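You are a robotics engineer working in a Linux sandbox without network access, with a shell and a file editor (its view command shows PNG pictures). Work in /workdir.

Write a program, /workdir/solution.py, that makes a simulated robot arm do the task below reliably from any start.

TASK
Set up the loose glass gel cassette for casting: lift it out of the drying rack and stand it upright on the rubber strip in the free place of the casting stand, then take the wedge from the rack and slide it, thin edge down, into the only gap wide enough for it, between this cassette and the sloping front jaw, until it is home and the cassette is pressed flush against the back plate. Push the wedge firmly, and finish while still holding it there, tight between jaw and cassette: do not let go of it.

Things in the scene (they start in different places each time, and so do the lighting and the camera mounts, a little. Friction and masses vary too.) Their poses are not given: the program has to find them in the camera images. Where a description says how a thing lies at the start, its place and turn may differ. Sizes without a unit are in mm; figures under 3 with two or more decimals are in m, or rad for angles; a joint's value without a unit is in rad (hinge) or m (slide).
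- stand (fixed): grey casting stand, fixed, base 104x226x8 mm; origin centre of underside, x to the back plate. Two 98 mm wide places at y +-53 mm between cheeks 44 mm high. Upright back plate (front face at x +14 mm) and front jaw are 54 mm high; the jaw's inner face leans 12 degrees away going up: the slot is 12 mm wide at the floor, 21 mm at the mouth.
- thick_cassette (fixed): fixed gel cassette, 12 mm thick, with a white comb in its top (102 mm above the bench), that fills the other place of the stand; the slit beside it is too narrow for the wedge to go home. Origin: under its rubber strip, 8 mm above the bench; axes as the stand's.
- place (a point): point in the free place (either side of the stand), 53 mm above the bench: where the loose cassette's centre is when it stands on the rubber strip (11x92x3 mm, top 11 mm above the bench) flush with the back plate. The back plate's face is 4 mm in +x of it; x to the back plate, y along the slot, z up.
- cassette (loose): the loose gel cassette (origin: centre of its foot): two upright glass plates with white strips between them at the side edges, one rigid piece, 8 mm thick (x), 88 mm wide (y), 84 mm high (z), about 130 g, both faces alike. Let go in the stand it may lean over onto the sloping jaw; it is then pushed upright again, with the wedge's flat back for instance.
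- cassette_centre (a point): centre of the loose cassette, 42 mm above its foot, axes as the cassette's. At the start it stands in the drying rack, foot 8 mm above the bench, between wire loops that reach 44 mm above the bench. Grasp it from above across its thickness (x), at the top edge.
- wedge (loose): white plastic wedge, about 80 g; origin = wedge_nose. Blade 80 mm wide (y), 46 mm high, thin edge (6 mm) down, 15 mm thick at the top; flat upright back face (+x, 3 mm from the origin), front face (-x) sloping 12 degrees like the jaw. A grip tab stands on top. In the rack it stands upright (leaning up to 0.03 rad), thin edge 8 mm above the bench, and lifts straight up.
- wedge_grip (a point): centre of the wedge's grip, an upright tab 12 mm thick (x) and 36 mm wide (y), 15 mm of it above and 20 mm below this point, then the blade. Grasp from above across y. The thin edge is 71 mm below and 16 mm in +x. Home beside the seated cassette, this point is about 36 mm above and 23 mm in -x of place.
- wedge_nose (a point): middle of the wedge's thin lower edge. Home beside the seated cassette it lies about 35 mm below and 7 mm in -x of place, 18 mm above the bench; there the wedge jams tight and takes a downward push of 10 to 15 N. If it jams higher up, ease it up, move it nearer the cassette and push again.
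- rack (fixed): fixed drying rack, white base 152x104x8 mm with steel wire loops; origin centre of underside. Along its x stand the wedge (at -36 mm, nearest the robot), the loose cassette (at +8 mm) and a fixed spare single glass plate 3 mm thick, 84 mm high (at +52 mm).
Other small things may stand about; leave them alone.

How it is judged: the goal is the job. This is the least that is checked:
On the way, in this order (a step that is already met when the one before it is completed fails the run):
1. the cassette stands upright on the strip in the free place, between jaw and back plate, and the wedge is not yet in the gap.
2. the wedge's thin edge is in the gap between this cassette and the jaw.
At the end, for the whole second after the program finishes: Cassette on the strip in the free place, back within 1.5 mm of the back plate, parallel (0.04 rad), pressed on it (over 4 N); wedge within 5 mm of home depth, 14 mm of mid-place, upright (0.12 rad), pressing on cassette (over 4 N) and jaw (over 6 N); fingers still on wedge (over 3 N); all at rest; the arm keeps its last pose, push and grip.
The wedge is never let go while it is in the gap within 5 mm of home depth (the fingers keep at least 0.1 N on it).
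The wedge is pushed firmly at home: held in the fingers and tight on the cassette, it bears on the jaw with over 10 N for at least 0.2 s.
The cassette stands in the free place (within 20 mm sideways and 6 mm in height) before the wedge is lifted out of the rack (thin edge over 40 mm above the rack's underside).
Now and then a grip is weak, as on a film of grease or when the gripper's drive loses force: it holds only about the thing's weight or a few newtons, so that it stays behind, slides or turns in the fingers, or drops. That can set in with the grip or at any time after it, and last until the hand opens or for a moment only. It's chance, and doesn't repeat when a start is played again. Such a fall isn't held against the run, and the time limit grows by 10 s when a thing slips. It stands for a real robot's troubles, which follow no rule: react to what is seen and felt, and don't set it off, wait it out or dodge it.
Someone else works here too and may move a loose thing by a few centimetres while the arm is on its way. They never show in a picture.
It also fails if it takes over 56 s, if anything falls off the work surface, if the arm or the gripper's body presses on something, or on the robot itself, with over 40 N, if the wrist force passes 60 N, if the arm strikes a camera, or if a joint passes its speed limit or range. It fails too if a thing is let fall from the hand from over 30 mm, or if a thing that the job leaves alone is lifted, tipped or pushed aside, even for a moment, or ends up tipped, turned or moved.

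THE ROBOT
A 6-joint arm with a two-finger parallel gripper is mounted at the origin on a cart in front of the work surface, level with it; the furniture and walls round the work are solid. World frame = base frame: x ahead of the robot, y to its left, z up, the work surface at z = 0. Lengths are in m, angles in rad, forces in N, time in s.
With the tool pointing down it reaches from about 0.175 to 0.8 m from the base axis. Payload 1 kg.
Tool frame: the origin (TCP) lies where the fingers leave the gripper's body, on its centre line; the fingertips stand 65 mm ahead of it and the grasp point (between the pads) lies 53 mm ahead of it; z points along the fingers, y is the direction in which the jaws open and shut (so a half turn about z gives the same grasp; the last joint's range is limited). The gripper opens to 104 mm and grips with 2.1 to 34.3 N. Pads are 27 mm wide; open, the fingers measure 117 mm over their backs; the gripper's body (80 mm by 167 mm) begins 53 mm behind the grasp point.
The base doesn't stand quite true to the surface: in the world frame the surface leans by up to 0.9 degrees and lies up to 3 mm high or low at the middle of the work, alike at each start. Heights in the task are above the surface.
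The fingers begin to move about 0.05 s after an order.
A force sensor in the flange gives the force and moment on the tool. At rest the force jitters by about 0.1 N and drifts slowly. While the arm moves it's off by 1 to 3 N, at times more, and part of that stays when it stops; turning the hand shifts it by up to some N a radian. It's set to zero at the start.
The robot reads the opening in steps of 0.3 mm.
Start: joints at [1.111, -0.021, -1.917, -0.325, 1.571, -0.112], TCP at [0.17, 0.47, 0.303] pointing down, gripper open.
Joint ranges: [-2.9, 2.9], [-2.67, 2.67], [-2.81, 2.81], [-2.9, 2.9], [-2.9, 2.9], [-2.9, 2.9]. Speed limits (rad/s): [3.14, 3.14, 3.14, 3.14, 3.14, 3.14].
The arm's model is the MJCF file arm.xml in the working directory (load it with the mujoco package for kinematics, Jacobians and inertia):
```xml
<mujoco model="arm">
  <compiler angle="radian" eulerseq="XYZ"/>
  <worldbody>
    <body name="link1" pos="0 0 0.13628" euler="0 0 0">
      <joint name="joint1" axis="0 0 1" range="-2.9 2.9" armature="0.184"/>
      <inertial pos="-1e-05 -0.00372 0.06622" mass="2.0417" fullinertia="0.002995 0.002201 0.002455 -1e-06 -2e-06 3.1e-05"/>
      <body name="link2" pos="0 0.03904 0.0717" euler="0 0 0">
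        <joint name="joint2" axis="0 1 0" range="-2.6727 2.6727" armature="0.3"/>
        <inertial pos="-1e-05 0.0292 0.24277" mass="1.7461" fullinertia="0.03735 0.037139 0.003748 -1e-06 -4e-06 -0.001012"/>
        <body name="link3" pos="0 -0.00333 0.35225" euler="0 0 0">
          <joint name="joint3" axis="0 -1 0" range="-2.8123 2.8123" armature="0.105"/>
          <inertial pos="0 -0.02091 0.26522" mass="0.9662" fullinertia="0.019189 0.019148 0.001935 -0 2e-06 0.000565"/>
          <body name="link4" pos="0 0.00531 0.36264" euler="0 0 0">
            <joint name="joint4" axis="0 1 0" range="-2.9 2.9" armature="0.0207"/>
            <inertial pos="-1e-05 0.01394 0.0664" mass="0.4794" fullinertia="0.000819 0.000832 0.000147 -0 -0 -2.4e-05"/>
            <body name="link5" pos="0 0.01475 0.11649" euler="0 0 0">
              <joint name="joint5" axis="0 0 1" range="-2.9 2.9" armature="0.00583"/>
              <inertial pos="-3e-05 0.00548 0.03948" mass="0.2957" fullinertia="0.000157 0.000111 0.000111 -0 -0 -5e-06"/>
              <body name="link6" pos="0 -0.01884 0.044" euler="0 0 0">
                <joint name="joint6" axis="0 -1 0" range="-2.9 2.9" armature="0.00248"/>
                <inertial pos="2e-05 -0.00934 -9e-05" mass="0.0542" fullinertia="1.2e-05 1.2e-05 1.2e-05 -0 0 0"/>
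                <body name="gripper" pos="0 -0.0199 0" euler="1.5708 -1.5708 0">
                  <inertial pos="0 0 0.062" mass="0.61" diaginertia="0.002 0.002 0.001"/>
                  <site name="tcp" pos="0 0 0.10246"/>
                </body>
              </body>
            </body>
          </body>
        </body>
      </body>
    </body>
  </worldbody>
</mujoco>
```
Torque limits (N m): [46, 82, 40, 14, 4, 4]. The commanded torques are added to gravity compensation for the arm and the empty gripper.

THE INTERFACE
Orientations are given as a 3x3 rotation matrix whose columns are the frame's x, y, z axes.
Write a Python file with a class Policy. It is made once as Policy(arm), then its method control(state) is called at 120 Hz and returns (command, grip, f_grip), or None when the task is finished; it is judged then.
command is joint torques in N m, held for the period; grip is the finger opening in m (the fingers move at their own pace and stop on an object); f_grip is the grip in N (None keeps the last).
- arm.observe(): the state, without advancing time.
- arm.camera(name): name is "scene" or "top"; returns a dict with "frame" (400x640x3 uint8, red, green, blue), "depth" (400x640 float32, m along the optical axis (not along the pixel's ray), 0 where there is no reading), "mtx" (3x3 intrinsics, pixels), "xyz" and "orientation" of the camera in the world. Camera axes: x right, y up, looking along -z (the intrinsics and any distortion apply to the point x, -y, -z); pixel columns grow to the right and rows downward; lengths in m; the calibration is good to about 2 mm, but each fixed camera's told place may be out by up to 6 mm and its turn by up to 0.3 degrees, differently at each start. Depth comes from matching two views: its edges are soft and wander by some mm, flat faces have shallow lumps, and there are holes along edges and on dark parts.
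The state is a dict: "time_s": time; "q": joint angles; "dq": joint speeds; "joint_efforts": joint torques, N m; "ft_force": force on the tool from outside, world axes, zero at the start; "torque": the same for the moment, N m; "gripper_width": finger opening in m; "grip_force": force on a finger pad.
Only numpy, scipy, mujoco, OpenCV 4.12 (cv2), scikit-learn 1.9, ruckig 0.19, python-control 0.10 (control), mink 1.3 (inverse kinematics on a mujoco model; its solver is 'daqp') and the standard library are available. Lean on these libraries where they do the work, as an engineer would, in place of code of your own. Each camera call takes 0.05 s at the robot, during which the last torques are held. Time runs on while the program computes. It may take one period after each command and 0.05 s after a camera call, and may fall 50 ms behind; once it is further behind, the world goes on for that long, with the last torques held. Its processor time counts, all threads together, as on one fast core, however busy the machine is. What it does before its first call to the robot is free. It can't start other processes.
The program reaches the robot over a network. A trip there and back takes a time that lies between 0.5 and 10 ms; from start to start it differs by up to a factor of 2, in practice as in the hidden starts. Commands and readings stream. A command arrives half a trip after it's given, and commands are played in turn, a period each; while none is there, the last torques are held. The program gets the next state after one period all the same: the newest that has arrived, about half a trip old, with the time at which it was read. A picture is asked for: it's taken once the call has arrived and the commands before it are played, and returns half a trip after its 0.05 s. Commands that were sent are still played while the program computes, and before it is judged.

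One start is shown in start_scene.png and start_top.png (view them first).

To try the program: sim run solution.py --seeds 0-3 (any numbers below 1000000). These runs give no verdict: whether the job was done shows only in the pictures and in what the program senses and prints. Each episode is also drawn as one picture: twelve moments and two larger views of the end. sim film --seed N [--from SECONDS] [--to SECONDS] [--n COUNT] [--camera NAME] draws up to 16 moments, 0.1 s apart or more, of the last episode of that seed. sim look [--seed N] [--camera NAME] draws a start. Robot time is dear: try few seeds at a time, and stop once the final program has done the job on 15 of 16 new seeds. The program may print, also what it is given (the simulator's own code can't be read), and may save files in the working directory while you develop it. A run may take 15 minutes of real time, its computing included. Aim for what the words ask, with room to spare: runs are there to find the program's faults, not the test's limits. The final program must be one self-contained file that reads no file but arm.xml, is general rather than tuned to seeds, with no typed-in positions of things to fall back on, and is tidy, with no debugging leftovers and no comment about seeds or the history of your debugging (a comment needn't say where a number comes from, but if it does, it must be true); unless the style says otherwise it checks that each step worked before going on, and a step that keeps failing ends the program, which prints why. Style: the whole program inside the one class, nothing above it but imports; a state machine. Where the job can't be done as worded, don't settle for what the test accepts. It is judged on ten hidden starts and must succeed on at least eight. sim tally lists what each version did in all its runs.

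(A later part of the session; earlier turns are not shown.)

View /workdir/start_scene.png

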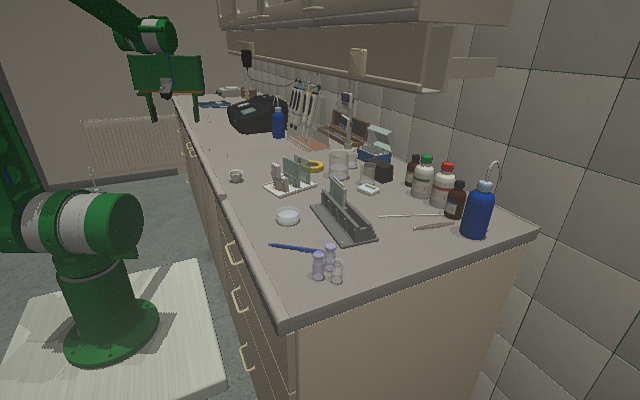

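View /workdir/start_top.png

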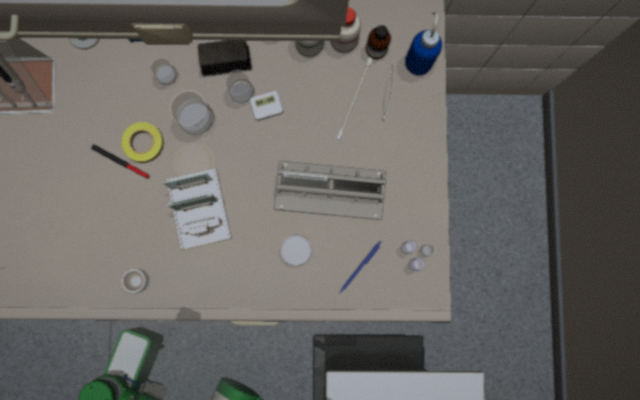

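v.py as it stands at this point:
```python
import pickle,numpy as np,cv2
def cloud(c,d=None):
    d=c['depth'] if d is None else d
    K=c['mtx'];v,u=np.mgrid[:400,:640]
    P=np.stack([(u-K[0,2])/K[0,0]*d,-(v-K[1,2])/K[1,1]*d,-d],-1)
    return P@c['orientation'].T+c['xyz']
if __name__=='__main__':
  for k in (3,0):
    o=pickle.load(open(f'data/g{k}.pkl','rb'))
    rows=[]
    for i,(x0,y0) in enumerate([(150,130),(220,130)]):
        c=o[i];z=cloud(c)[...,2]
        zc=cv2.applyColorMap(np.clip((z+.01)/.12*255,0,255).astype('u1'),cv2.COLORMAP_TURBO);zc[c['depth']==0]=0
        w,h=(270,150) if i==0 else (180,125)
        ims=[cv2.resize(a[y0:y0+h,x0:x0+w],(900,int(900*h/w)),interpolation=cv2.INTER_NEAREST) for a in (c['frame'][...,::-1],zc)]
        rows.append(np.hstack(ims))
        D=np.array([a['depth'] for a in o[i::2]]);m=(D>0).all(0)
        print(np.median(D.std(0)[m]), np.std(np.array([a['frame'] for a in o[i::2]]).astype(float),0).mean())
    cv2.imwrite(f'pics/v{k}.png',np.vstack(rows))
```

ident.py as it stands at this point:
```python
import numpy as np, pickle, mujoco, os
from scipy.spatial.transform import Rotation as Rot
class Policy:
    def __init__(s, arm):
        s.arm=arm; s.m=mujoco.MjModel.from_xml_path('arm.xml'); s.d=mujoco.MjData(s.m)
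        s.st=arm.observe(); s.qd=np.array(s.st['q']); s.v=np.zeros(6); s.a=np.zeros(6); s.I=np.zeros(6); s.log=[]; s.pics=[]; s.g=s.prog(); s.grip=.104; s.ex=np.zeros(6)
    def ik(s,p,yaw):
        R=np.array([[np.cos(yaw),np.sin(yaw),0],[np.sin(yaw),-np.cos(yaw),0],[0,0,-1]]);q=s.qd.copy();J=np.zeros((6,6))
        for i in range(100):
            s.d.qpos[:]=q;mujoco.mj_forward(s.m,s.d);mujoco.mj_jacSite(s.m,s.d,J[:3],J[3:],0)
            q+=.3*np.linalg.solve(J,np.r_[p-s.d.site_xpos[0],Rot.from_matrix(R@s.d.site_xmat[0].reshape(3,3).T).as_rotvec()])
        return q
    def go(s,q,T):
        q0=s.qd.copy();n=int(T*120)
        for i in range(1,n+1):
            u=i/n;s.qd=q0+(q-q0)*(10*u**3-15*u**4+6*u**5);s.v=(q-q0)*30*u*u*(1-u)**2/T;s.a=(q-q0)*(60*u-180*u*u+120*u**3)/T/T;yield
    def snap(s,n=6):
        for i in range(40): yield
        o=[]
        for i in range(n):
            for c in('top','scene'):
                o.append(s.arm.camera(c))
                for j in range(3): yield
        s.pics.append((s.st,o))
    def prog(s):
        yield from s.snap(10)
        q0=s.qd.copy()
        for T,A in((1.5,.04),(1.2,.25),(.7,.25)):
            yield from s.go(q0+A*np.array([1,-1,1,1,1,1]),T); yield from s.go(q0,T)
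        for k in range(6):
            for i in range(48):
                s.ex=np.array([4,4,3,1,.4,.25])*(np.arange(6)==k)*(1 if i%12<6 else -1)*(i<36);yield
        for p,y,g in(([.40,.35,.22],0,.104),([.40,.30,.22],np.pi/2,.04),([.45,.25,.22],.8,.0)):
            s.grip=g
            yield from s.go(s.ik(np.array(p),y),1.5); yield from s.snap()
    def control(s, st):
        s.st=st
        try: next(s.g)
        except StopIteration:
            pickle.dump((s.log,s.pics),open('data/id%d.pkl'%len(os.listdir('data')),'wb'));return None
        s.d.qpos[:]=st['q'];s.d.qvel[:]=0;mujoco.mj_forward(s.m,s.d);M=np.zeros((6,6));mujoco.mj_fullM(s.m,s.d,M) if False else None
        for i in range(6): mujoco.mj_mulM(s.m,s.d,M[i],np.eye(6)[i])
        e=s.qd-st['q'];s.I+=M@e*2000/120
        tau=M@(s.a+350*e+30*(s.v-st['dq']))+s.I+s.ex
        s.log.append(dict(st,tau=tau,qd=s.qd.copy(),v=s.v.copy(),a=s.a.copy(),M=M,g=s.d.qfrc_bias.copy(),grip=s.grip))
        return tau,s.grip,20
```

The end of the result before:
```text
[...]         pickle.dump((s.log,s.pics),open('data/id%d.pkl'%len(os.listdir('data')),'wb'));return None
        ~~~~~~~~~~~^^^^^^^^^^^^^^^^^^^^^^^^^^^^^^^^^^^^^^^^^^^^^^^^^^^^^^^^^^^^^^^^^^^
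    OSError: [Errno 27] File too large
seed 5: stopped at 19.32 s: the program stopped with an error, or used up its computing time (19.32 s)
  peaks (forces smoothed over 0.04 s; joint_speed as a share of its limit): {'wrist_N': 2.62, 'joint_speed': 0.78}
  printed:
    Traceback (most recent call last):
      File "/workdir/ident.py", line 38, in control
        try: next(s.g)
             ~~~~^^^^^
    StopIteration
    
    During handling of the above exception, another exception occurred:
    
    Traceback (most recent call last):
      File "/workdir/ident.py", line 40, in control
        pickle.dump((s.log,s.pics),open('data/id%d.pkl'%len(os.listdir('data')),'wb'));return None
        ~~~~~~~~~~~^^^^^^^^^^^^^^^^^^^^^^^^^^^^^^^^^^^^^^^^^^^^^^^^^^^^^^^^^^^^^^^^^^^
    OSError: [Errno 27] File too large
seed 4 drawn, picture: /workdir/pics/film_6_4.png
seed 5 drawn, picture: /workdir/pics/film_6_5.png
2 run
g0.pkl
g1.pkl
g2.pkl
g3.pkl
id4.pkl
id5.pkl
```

```bash
cd /workdir; ls -la data; rm data/id*; python - <<'E'
s=open('ident.py').read()
s=s.replace("s.pics.append((s.st,o))","pickle.dump((s.st,o),open('data/idpic%d.pkl'%len(s.pics),'wb'));s.pics.append(0)").replace("pickle.dump((s.log,s.pics),open('data/id%d.pkl'%len(os.listdir('data')),'wb'))","pickle.dump(s.log,open('data/idlog.pkl','wb'))").replace("s.snap(10)","s.snap(8)")
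open('ident.py','w').write(s)
E
sim run ident.py --seeds 4; cat > pl.py <<'E'
import pickle,numpy as np,matplotlib;matplotlib.use('Agg');import matplotlib.pyplot as plt
L=pickle.load(open('data/idlog.pkl','rb'));A={k:np.array([l[k] for l in L]) for k in L[0]};t=A['time_s']
print(np.diag(A['M'][0]),np.diag(A['M'][-1]));print(np.round(np.diff(t[:60])*1000,1))
f,ax=plt.subplots(7,3,figsize=(20,18))
for j in range(6):
    ax[j,0].plot(t,(A['qd']-A['q'])[:,j]);ax[j,1].plot(t,A['tau'][:,j],t,(A['joint_efforts']-A['g'])[:,j])
    w=(t>1.5)&(t<8.3);ax[j,2].plot(A['dq'][w,j],(A['tau']-np.einsum('nij,nj->ni',A['M'],A['a']))[w,j],'.-',ms=2,lw=.3)
ax[6,0].plot(t,A['ft_force']);ax[6,1].plot(t,A['torque']);ax[6,2].plot(t,A['gripper_width'],t,A['grip'])
plt.tight_layout();plt.savefig('pics/p.png',dpi=90)
E
python pl.py
```

View /workdir/pics/p.png

```text
total 187096
drwxr-xr-x 2 agent agent     4096 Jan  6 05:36 .
drwxr-xr-x 5 agent agent     4096 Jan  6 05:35 ..
-rw-r--r-- 1 agent agent 14339184 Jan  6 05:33 g0.pkl
-rw-r--r-- 1 agent agent 14339184 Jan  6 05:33 g1.pkl
-rw-r--r-- 1 agent agent 14339184 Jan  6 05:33 g2.pkl
-rw-r--r-- 1 agent agent 14339184 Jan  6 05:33 g3.pkl
-rw-r--r-- 1 agent agent 67108864 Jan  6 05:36 id4.pkl
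-rw-r--r-- 1 agent agent 67108864 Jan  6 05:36 id5.pkl
seed 4: ran (20.4 s, 0.07 s of it while the program computed)
  peaks (forces smoothed over 0.04 s; joint_speed as a share of its limit): {'wrist_N': 2.62, 'joint_speed': 0.78}
seed 4 drawn, picture: /workdir/pics/film_7_4.png
1 run
[0.5926392  0.9569045  0.55809789 0.0563568  0.01419554 0.003492  ] [0.62540317 0.92829222 0.55376535 0.05635675 0.01419554 0.003492  ]
[ 8.3  8.4  8.3  8.3  8.4  8.3  8.3  8.4  8.3  8.3  8.4  8.3  8.3  8.4
  8.3  8.3  8.4  8.3  8.3  8.4  8.3  8.3  8.4  8.3  8.3  8.4  8.3  8.3
  8.4  8.3  8.3  8.4  8.3  8.3  8.4  8.3  8.3  8.4  8.3  8.3 58.4  8.3
  8.3 58.4  8.3  8.3 66.7  8.3  8.4 58.3  8.3  8.4 58.3  8.3  8.4 58.3
  8.3  8.4 66.6]
```

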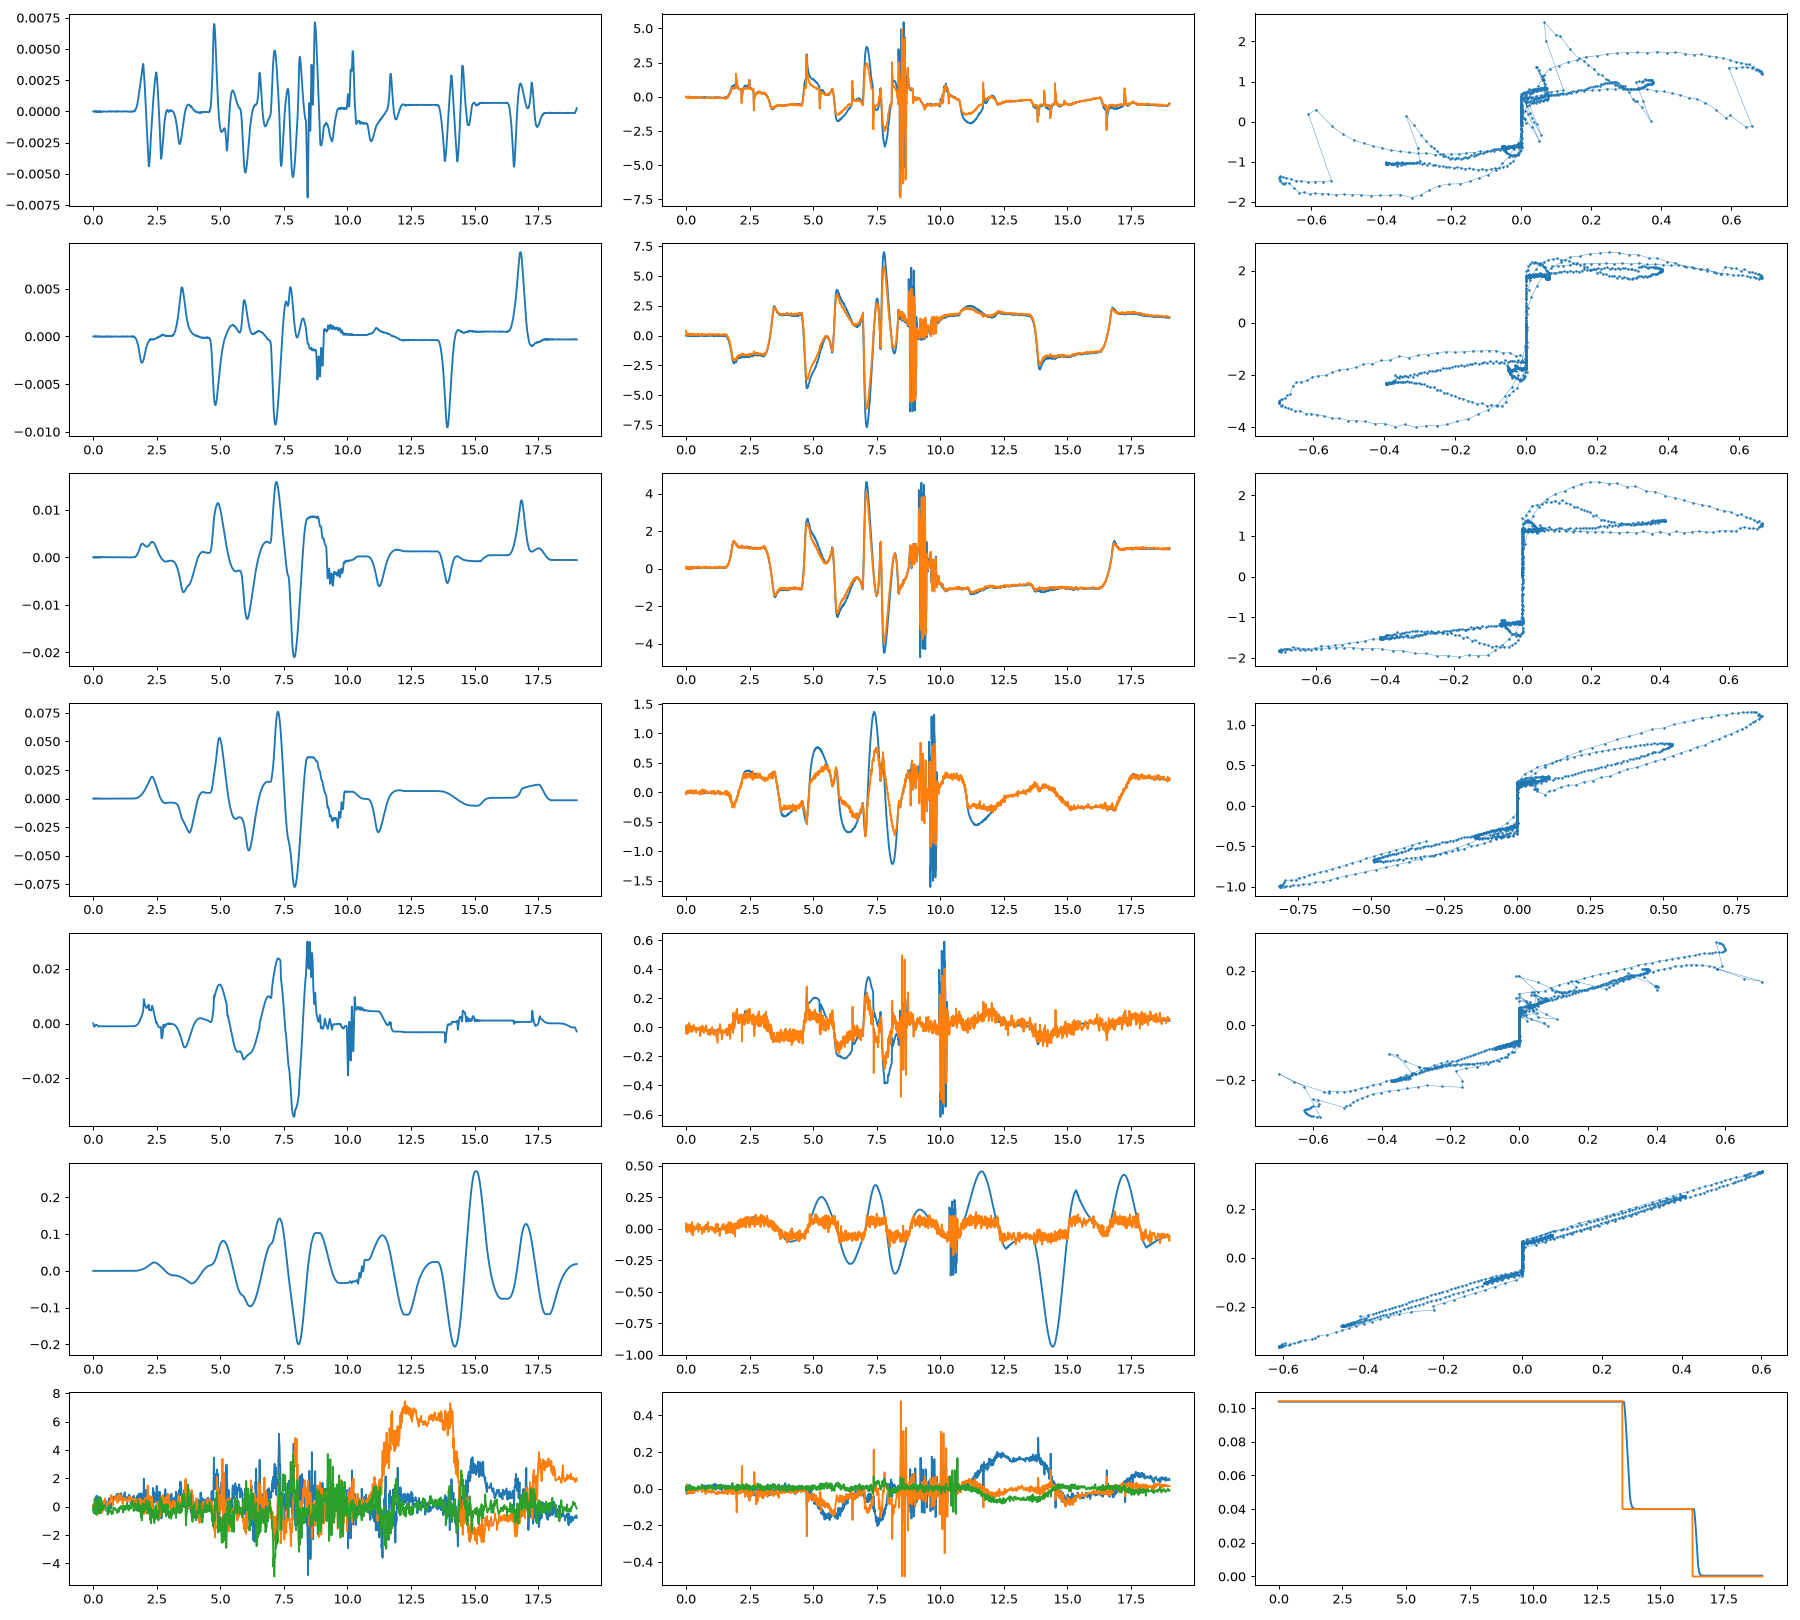

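```bash
cd /workdir; cat > pl2.py <<'E'
import pickle,numpy as np,matplotlib;matplotlib.use('Agg');import matplotlib.pyplot as plt
L=pickle.load(open('data/idlog.pkl','rb'));A={k:np.array([l[k] for l in L]) for k in L[0]};t=A['time_s']
f,ax=plt.subplots(6,3,figsize=(20,16))
for j in range(6):
    w=(t>8.3+.4*j)&(t<8.85+.4*j)
    ax[j,0].plot(t[w],A['tau'][w,j],'.-',t[w],(A['joint_efforts']-A['g'])[w,j],'.-');ax[j,1].plot(t[w],A['dq'][w,j],'.-',t[w],np.gradient(A['q'][:,j],t)[w])
    w=(t>1.5)&(t<5.3);ax[j,2].plot(t[w],A['dq'][w,j],t[w],A['v'][w,j])
plt.tight_layout();plt.savefig('pics/p.png',dpi=90)
from v import *
rows=[]
for k in (1,2,3):
    st,o=pickle.load(open(f'data/idpic{k}.pkl','rb'));ims=[]
    for i,(x0,y0) in enumerate([(170,130),(200,60)]):
        D=np.array([a['depth'] for a in o[i::2]]);dm=np.median(D,0)
        lo=[.9,.6][i]
        zc=cv2.applyColorMap(np.clip((dm-lo)/.5*255,0,255).astype('u1'),cv2.COLORMAP_TURBO)
        ims+=[cv2.resize(a[y0:y0+170,x0:x0+150],None,fx=3.2,fy=3.2,interpolation=0) for a in (o[i]['frame'][...,::-1],zc)]
    rows.append(np.hstack(ims))
cv2.imwrite('pics/h.png',np.vstack(rows))
E
python pl2.py
```

View /workdir/pics/p.png

View /workdir/pics/h.png

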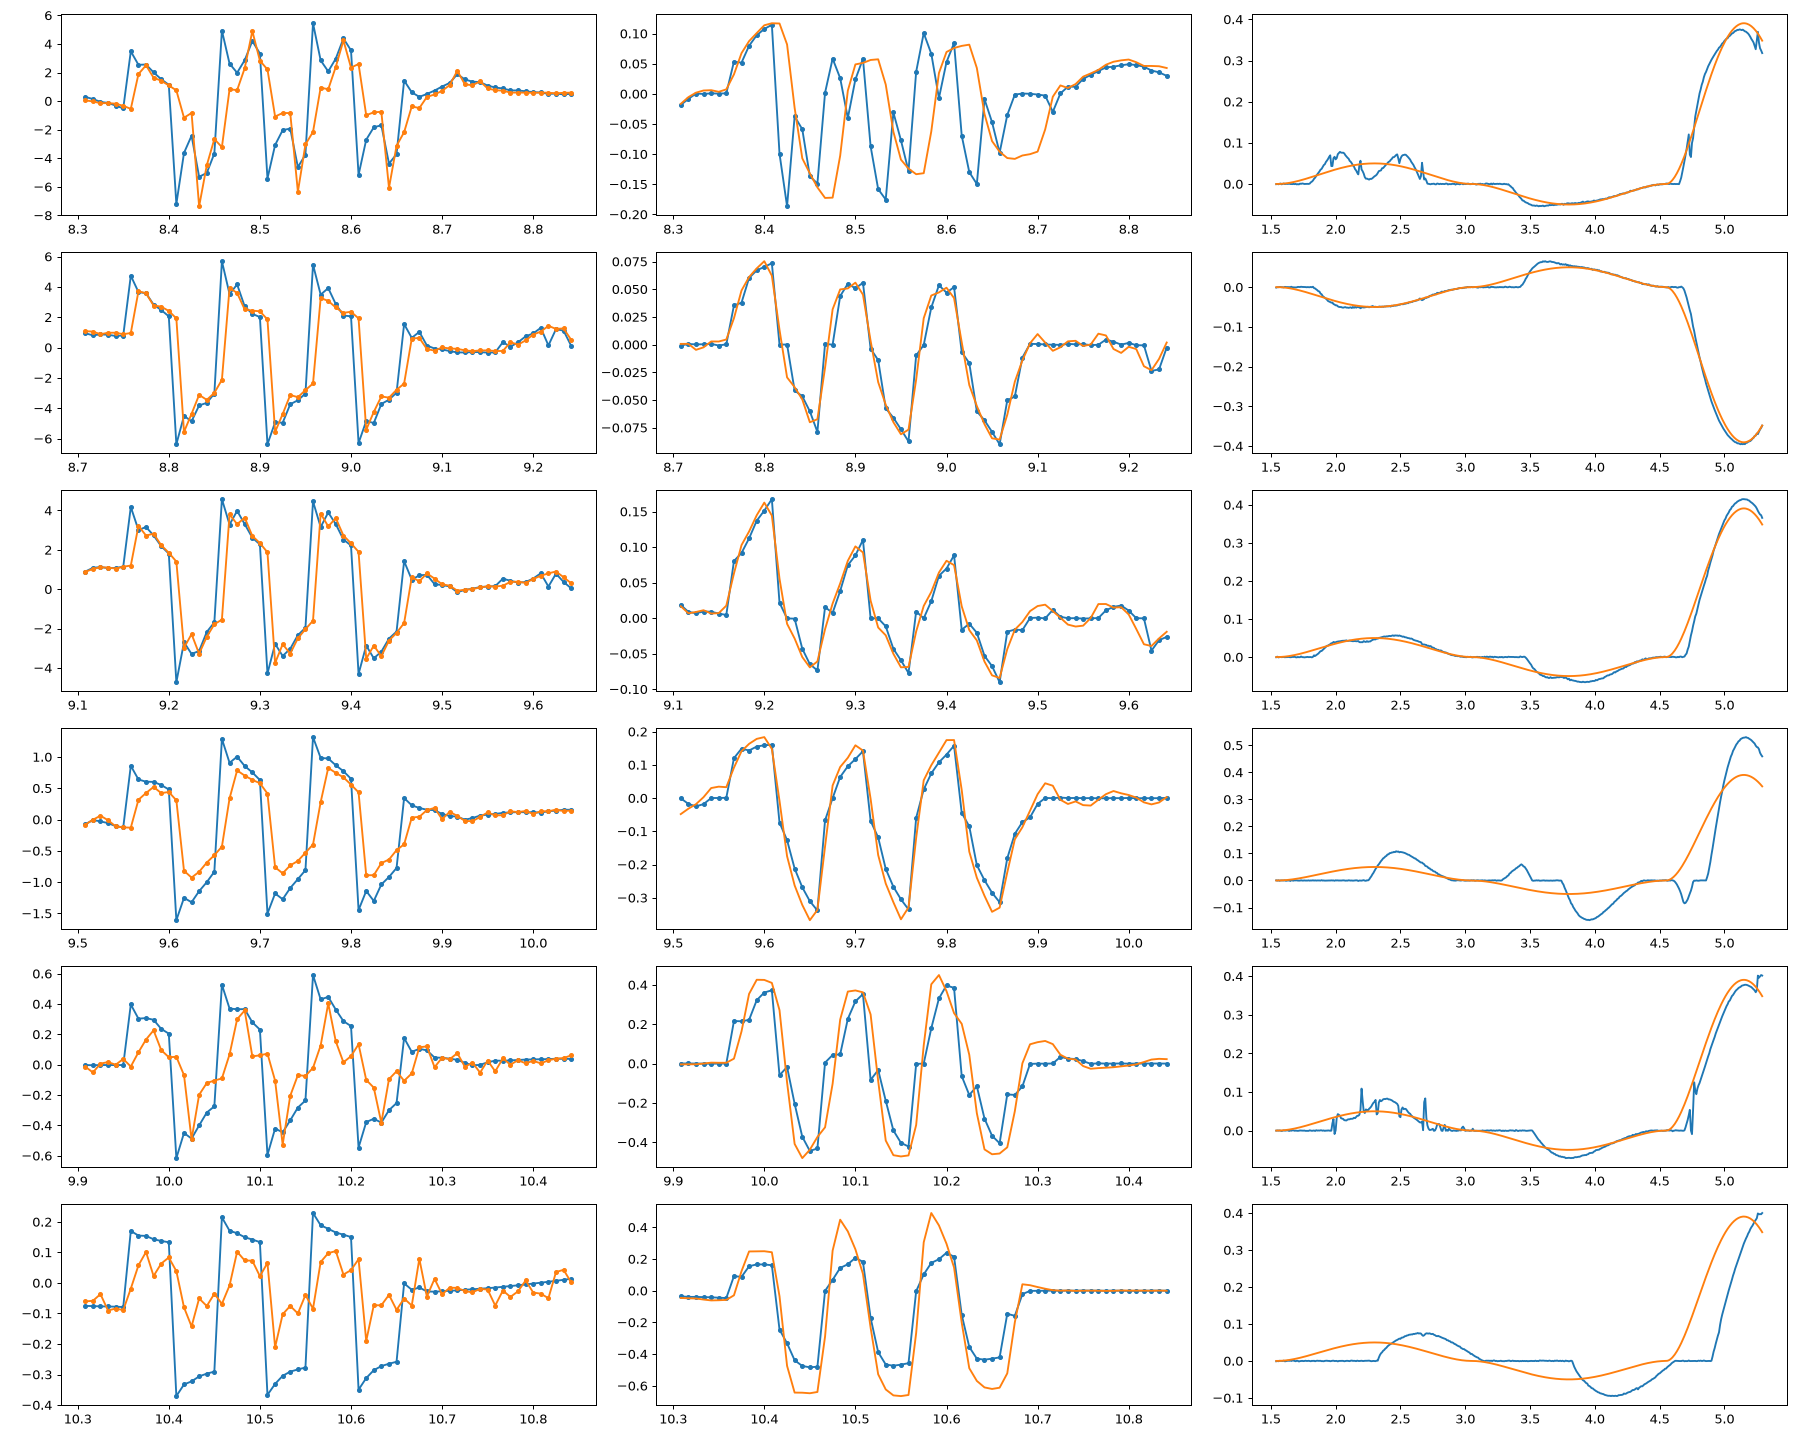

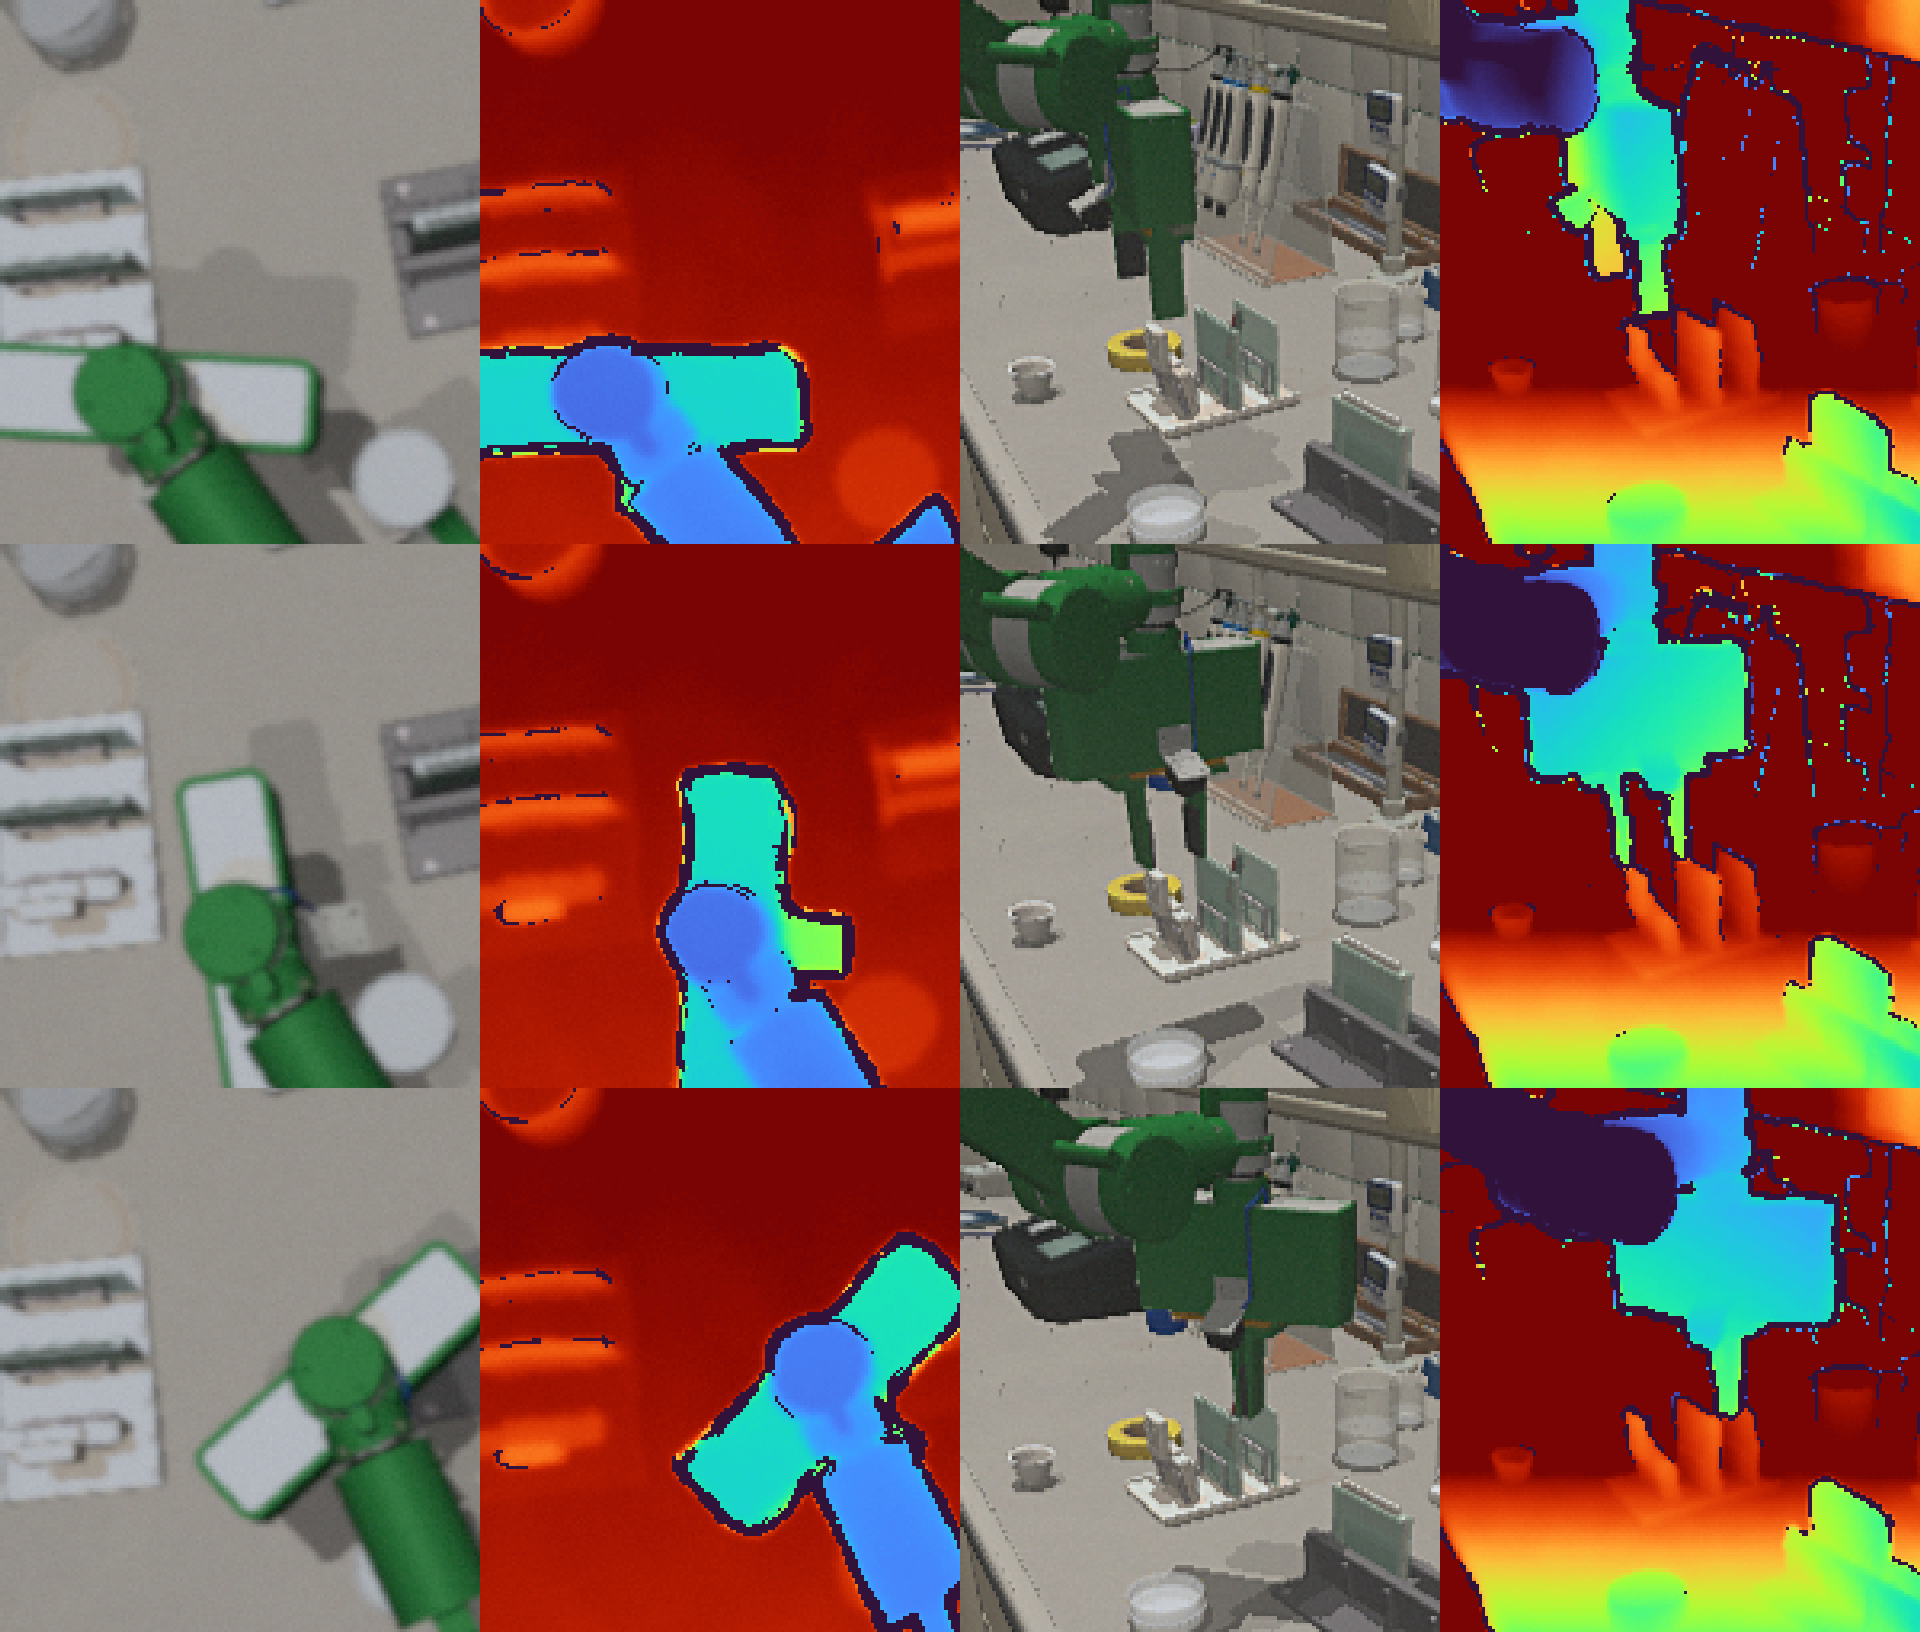

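```bash
cd /workdir; cat > pl3.py <<'E'
import pickle,numpy as np,matplotlib;matplotlib.use('Agg');import matplotlib.pyplot as plt
L=pickle.load(open('data/idlog.pkl','rb'));A={k:np.array([l[k] for l in L]) for k in L[0]};t=A['time_s']
f,ax=plt.subplots(7,2,figsize=(20,16))
w=(t>1.5)&(t<12.2)
for j in range(6):
    v=A['dq'][w,j];th=np.r_[0,np.cumsum((v[1:]+v[:-1])/2*np.diff(t[w]))]
    ax[j,0].plot(t[w],th-A['q'][w,j]+A['q'][w,j][0]);ax[j,0].grid()
    ax[j,1].plot(t[:80],A['q'][:80,j]-A['q'][0,j])
w=(t>1.)&(t<5);ax[6,0].plot(t[w],A['ft_force'][w]);w=t>12;ax[6,1].plot(t[w],A['ft_force'][w])
plt.tight_layout();plt.savefig('pics/p.png',dpi=80)
from v import *
np.set_printoptions(linewidth=220,precision=0,suppress=True)
st,o=pickle.load(open(f'data/idpic0.pkl','rb'))
for i in (0,1):
  D=np.array([a['depth'] for a in o[i::2]]);n=(D>0).sum(0);dm=D.sum(0)/np.maximum(n,1)
  z=cloud(o[i],dm)[...,2]
  fr=np.mean([a['frame'] for a in o[i::2]],0)
  x0,y0,W,H=[(140,140,280,130),(240,130,160,115)][i]
  f,ax=plt.subplots(2,1,figsize=(18,17));ax[0].imshow(fr[y0:y0+H,x0:x0+W].astype('u1'));ax[1].imshow(z[y0:y0+H,x0:x0+W],vmin=-.01,vmax=.11,cmap='turbo');plt.tight_layout();plt.savefig(f'pics/m{i}.png',dpi=85)
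E
python pl3.py
```

View /workdir/pics/p.png

View /workdir/pics/m0.png

View /workdir/pics/m1.png

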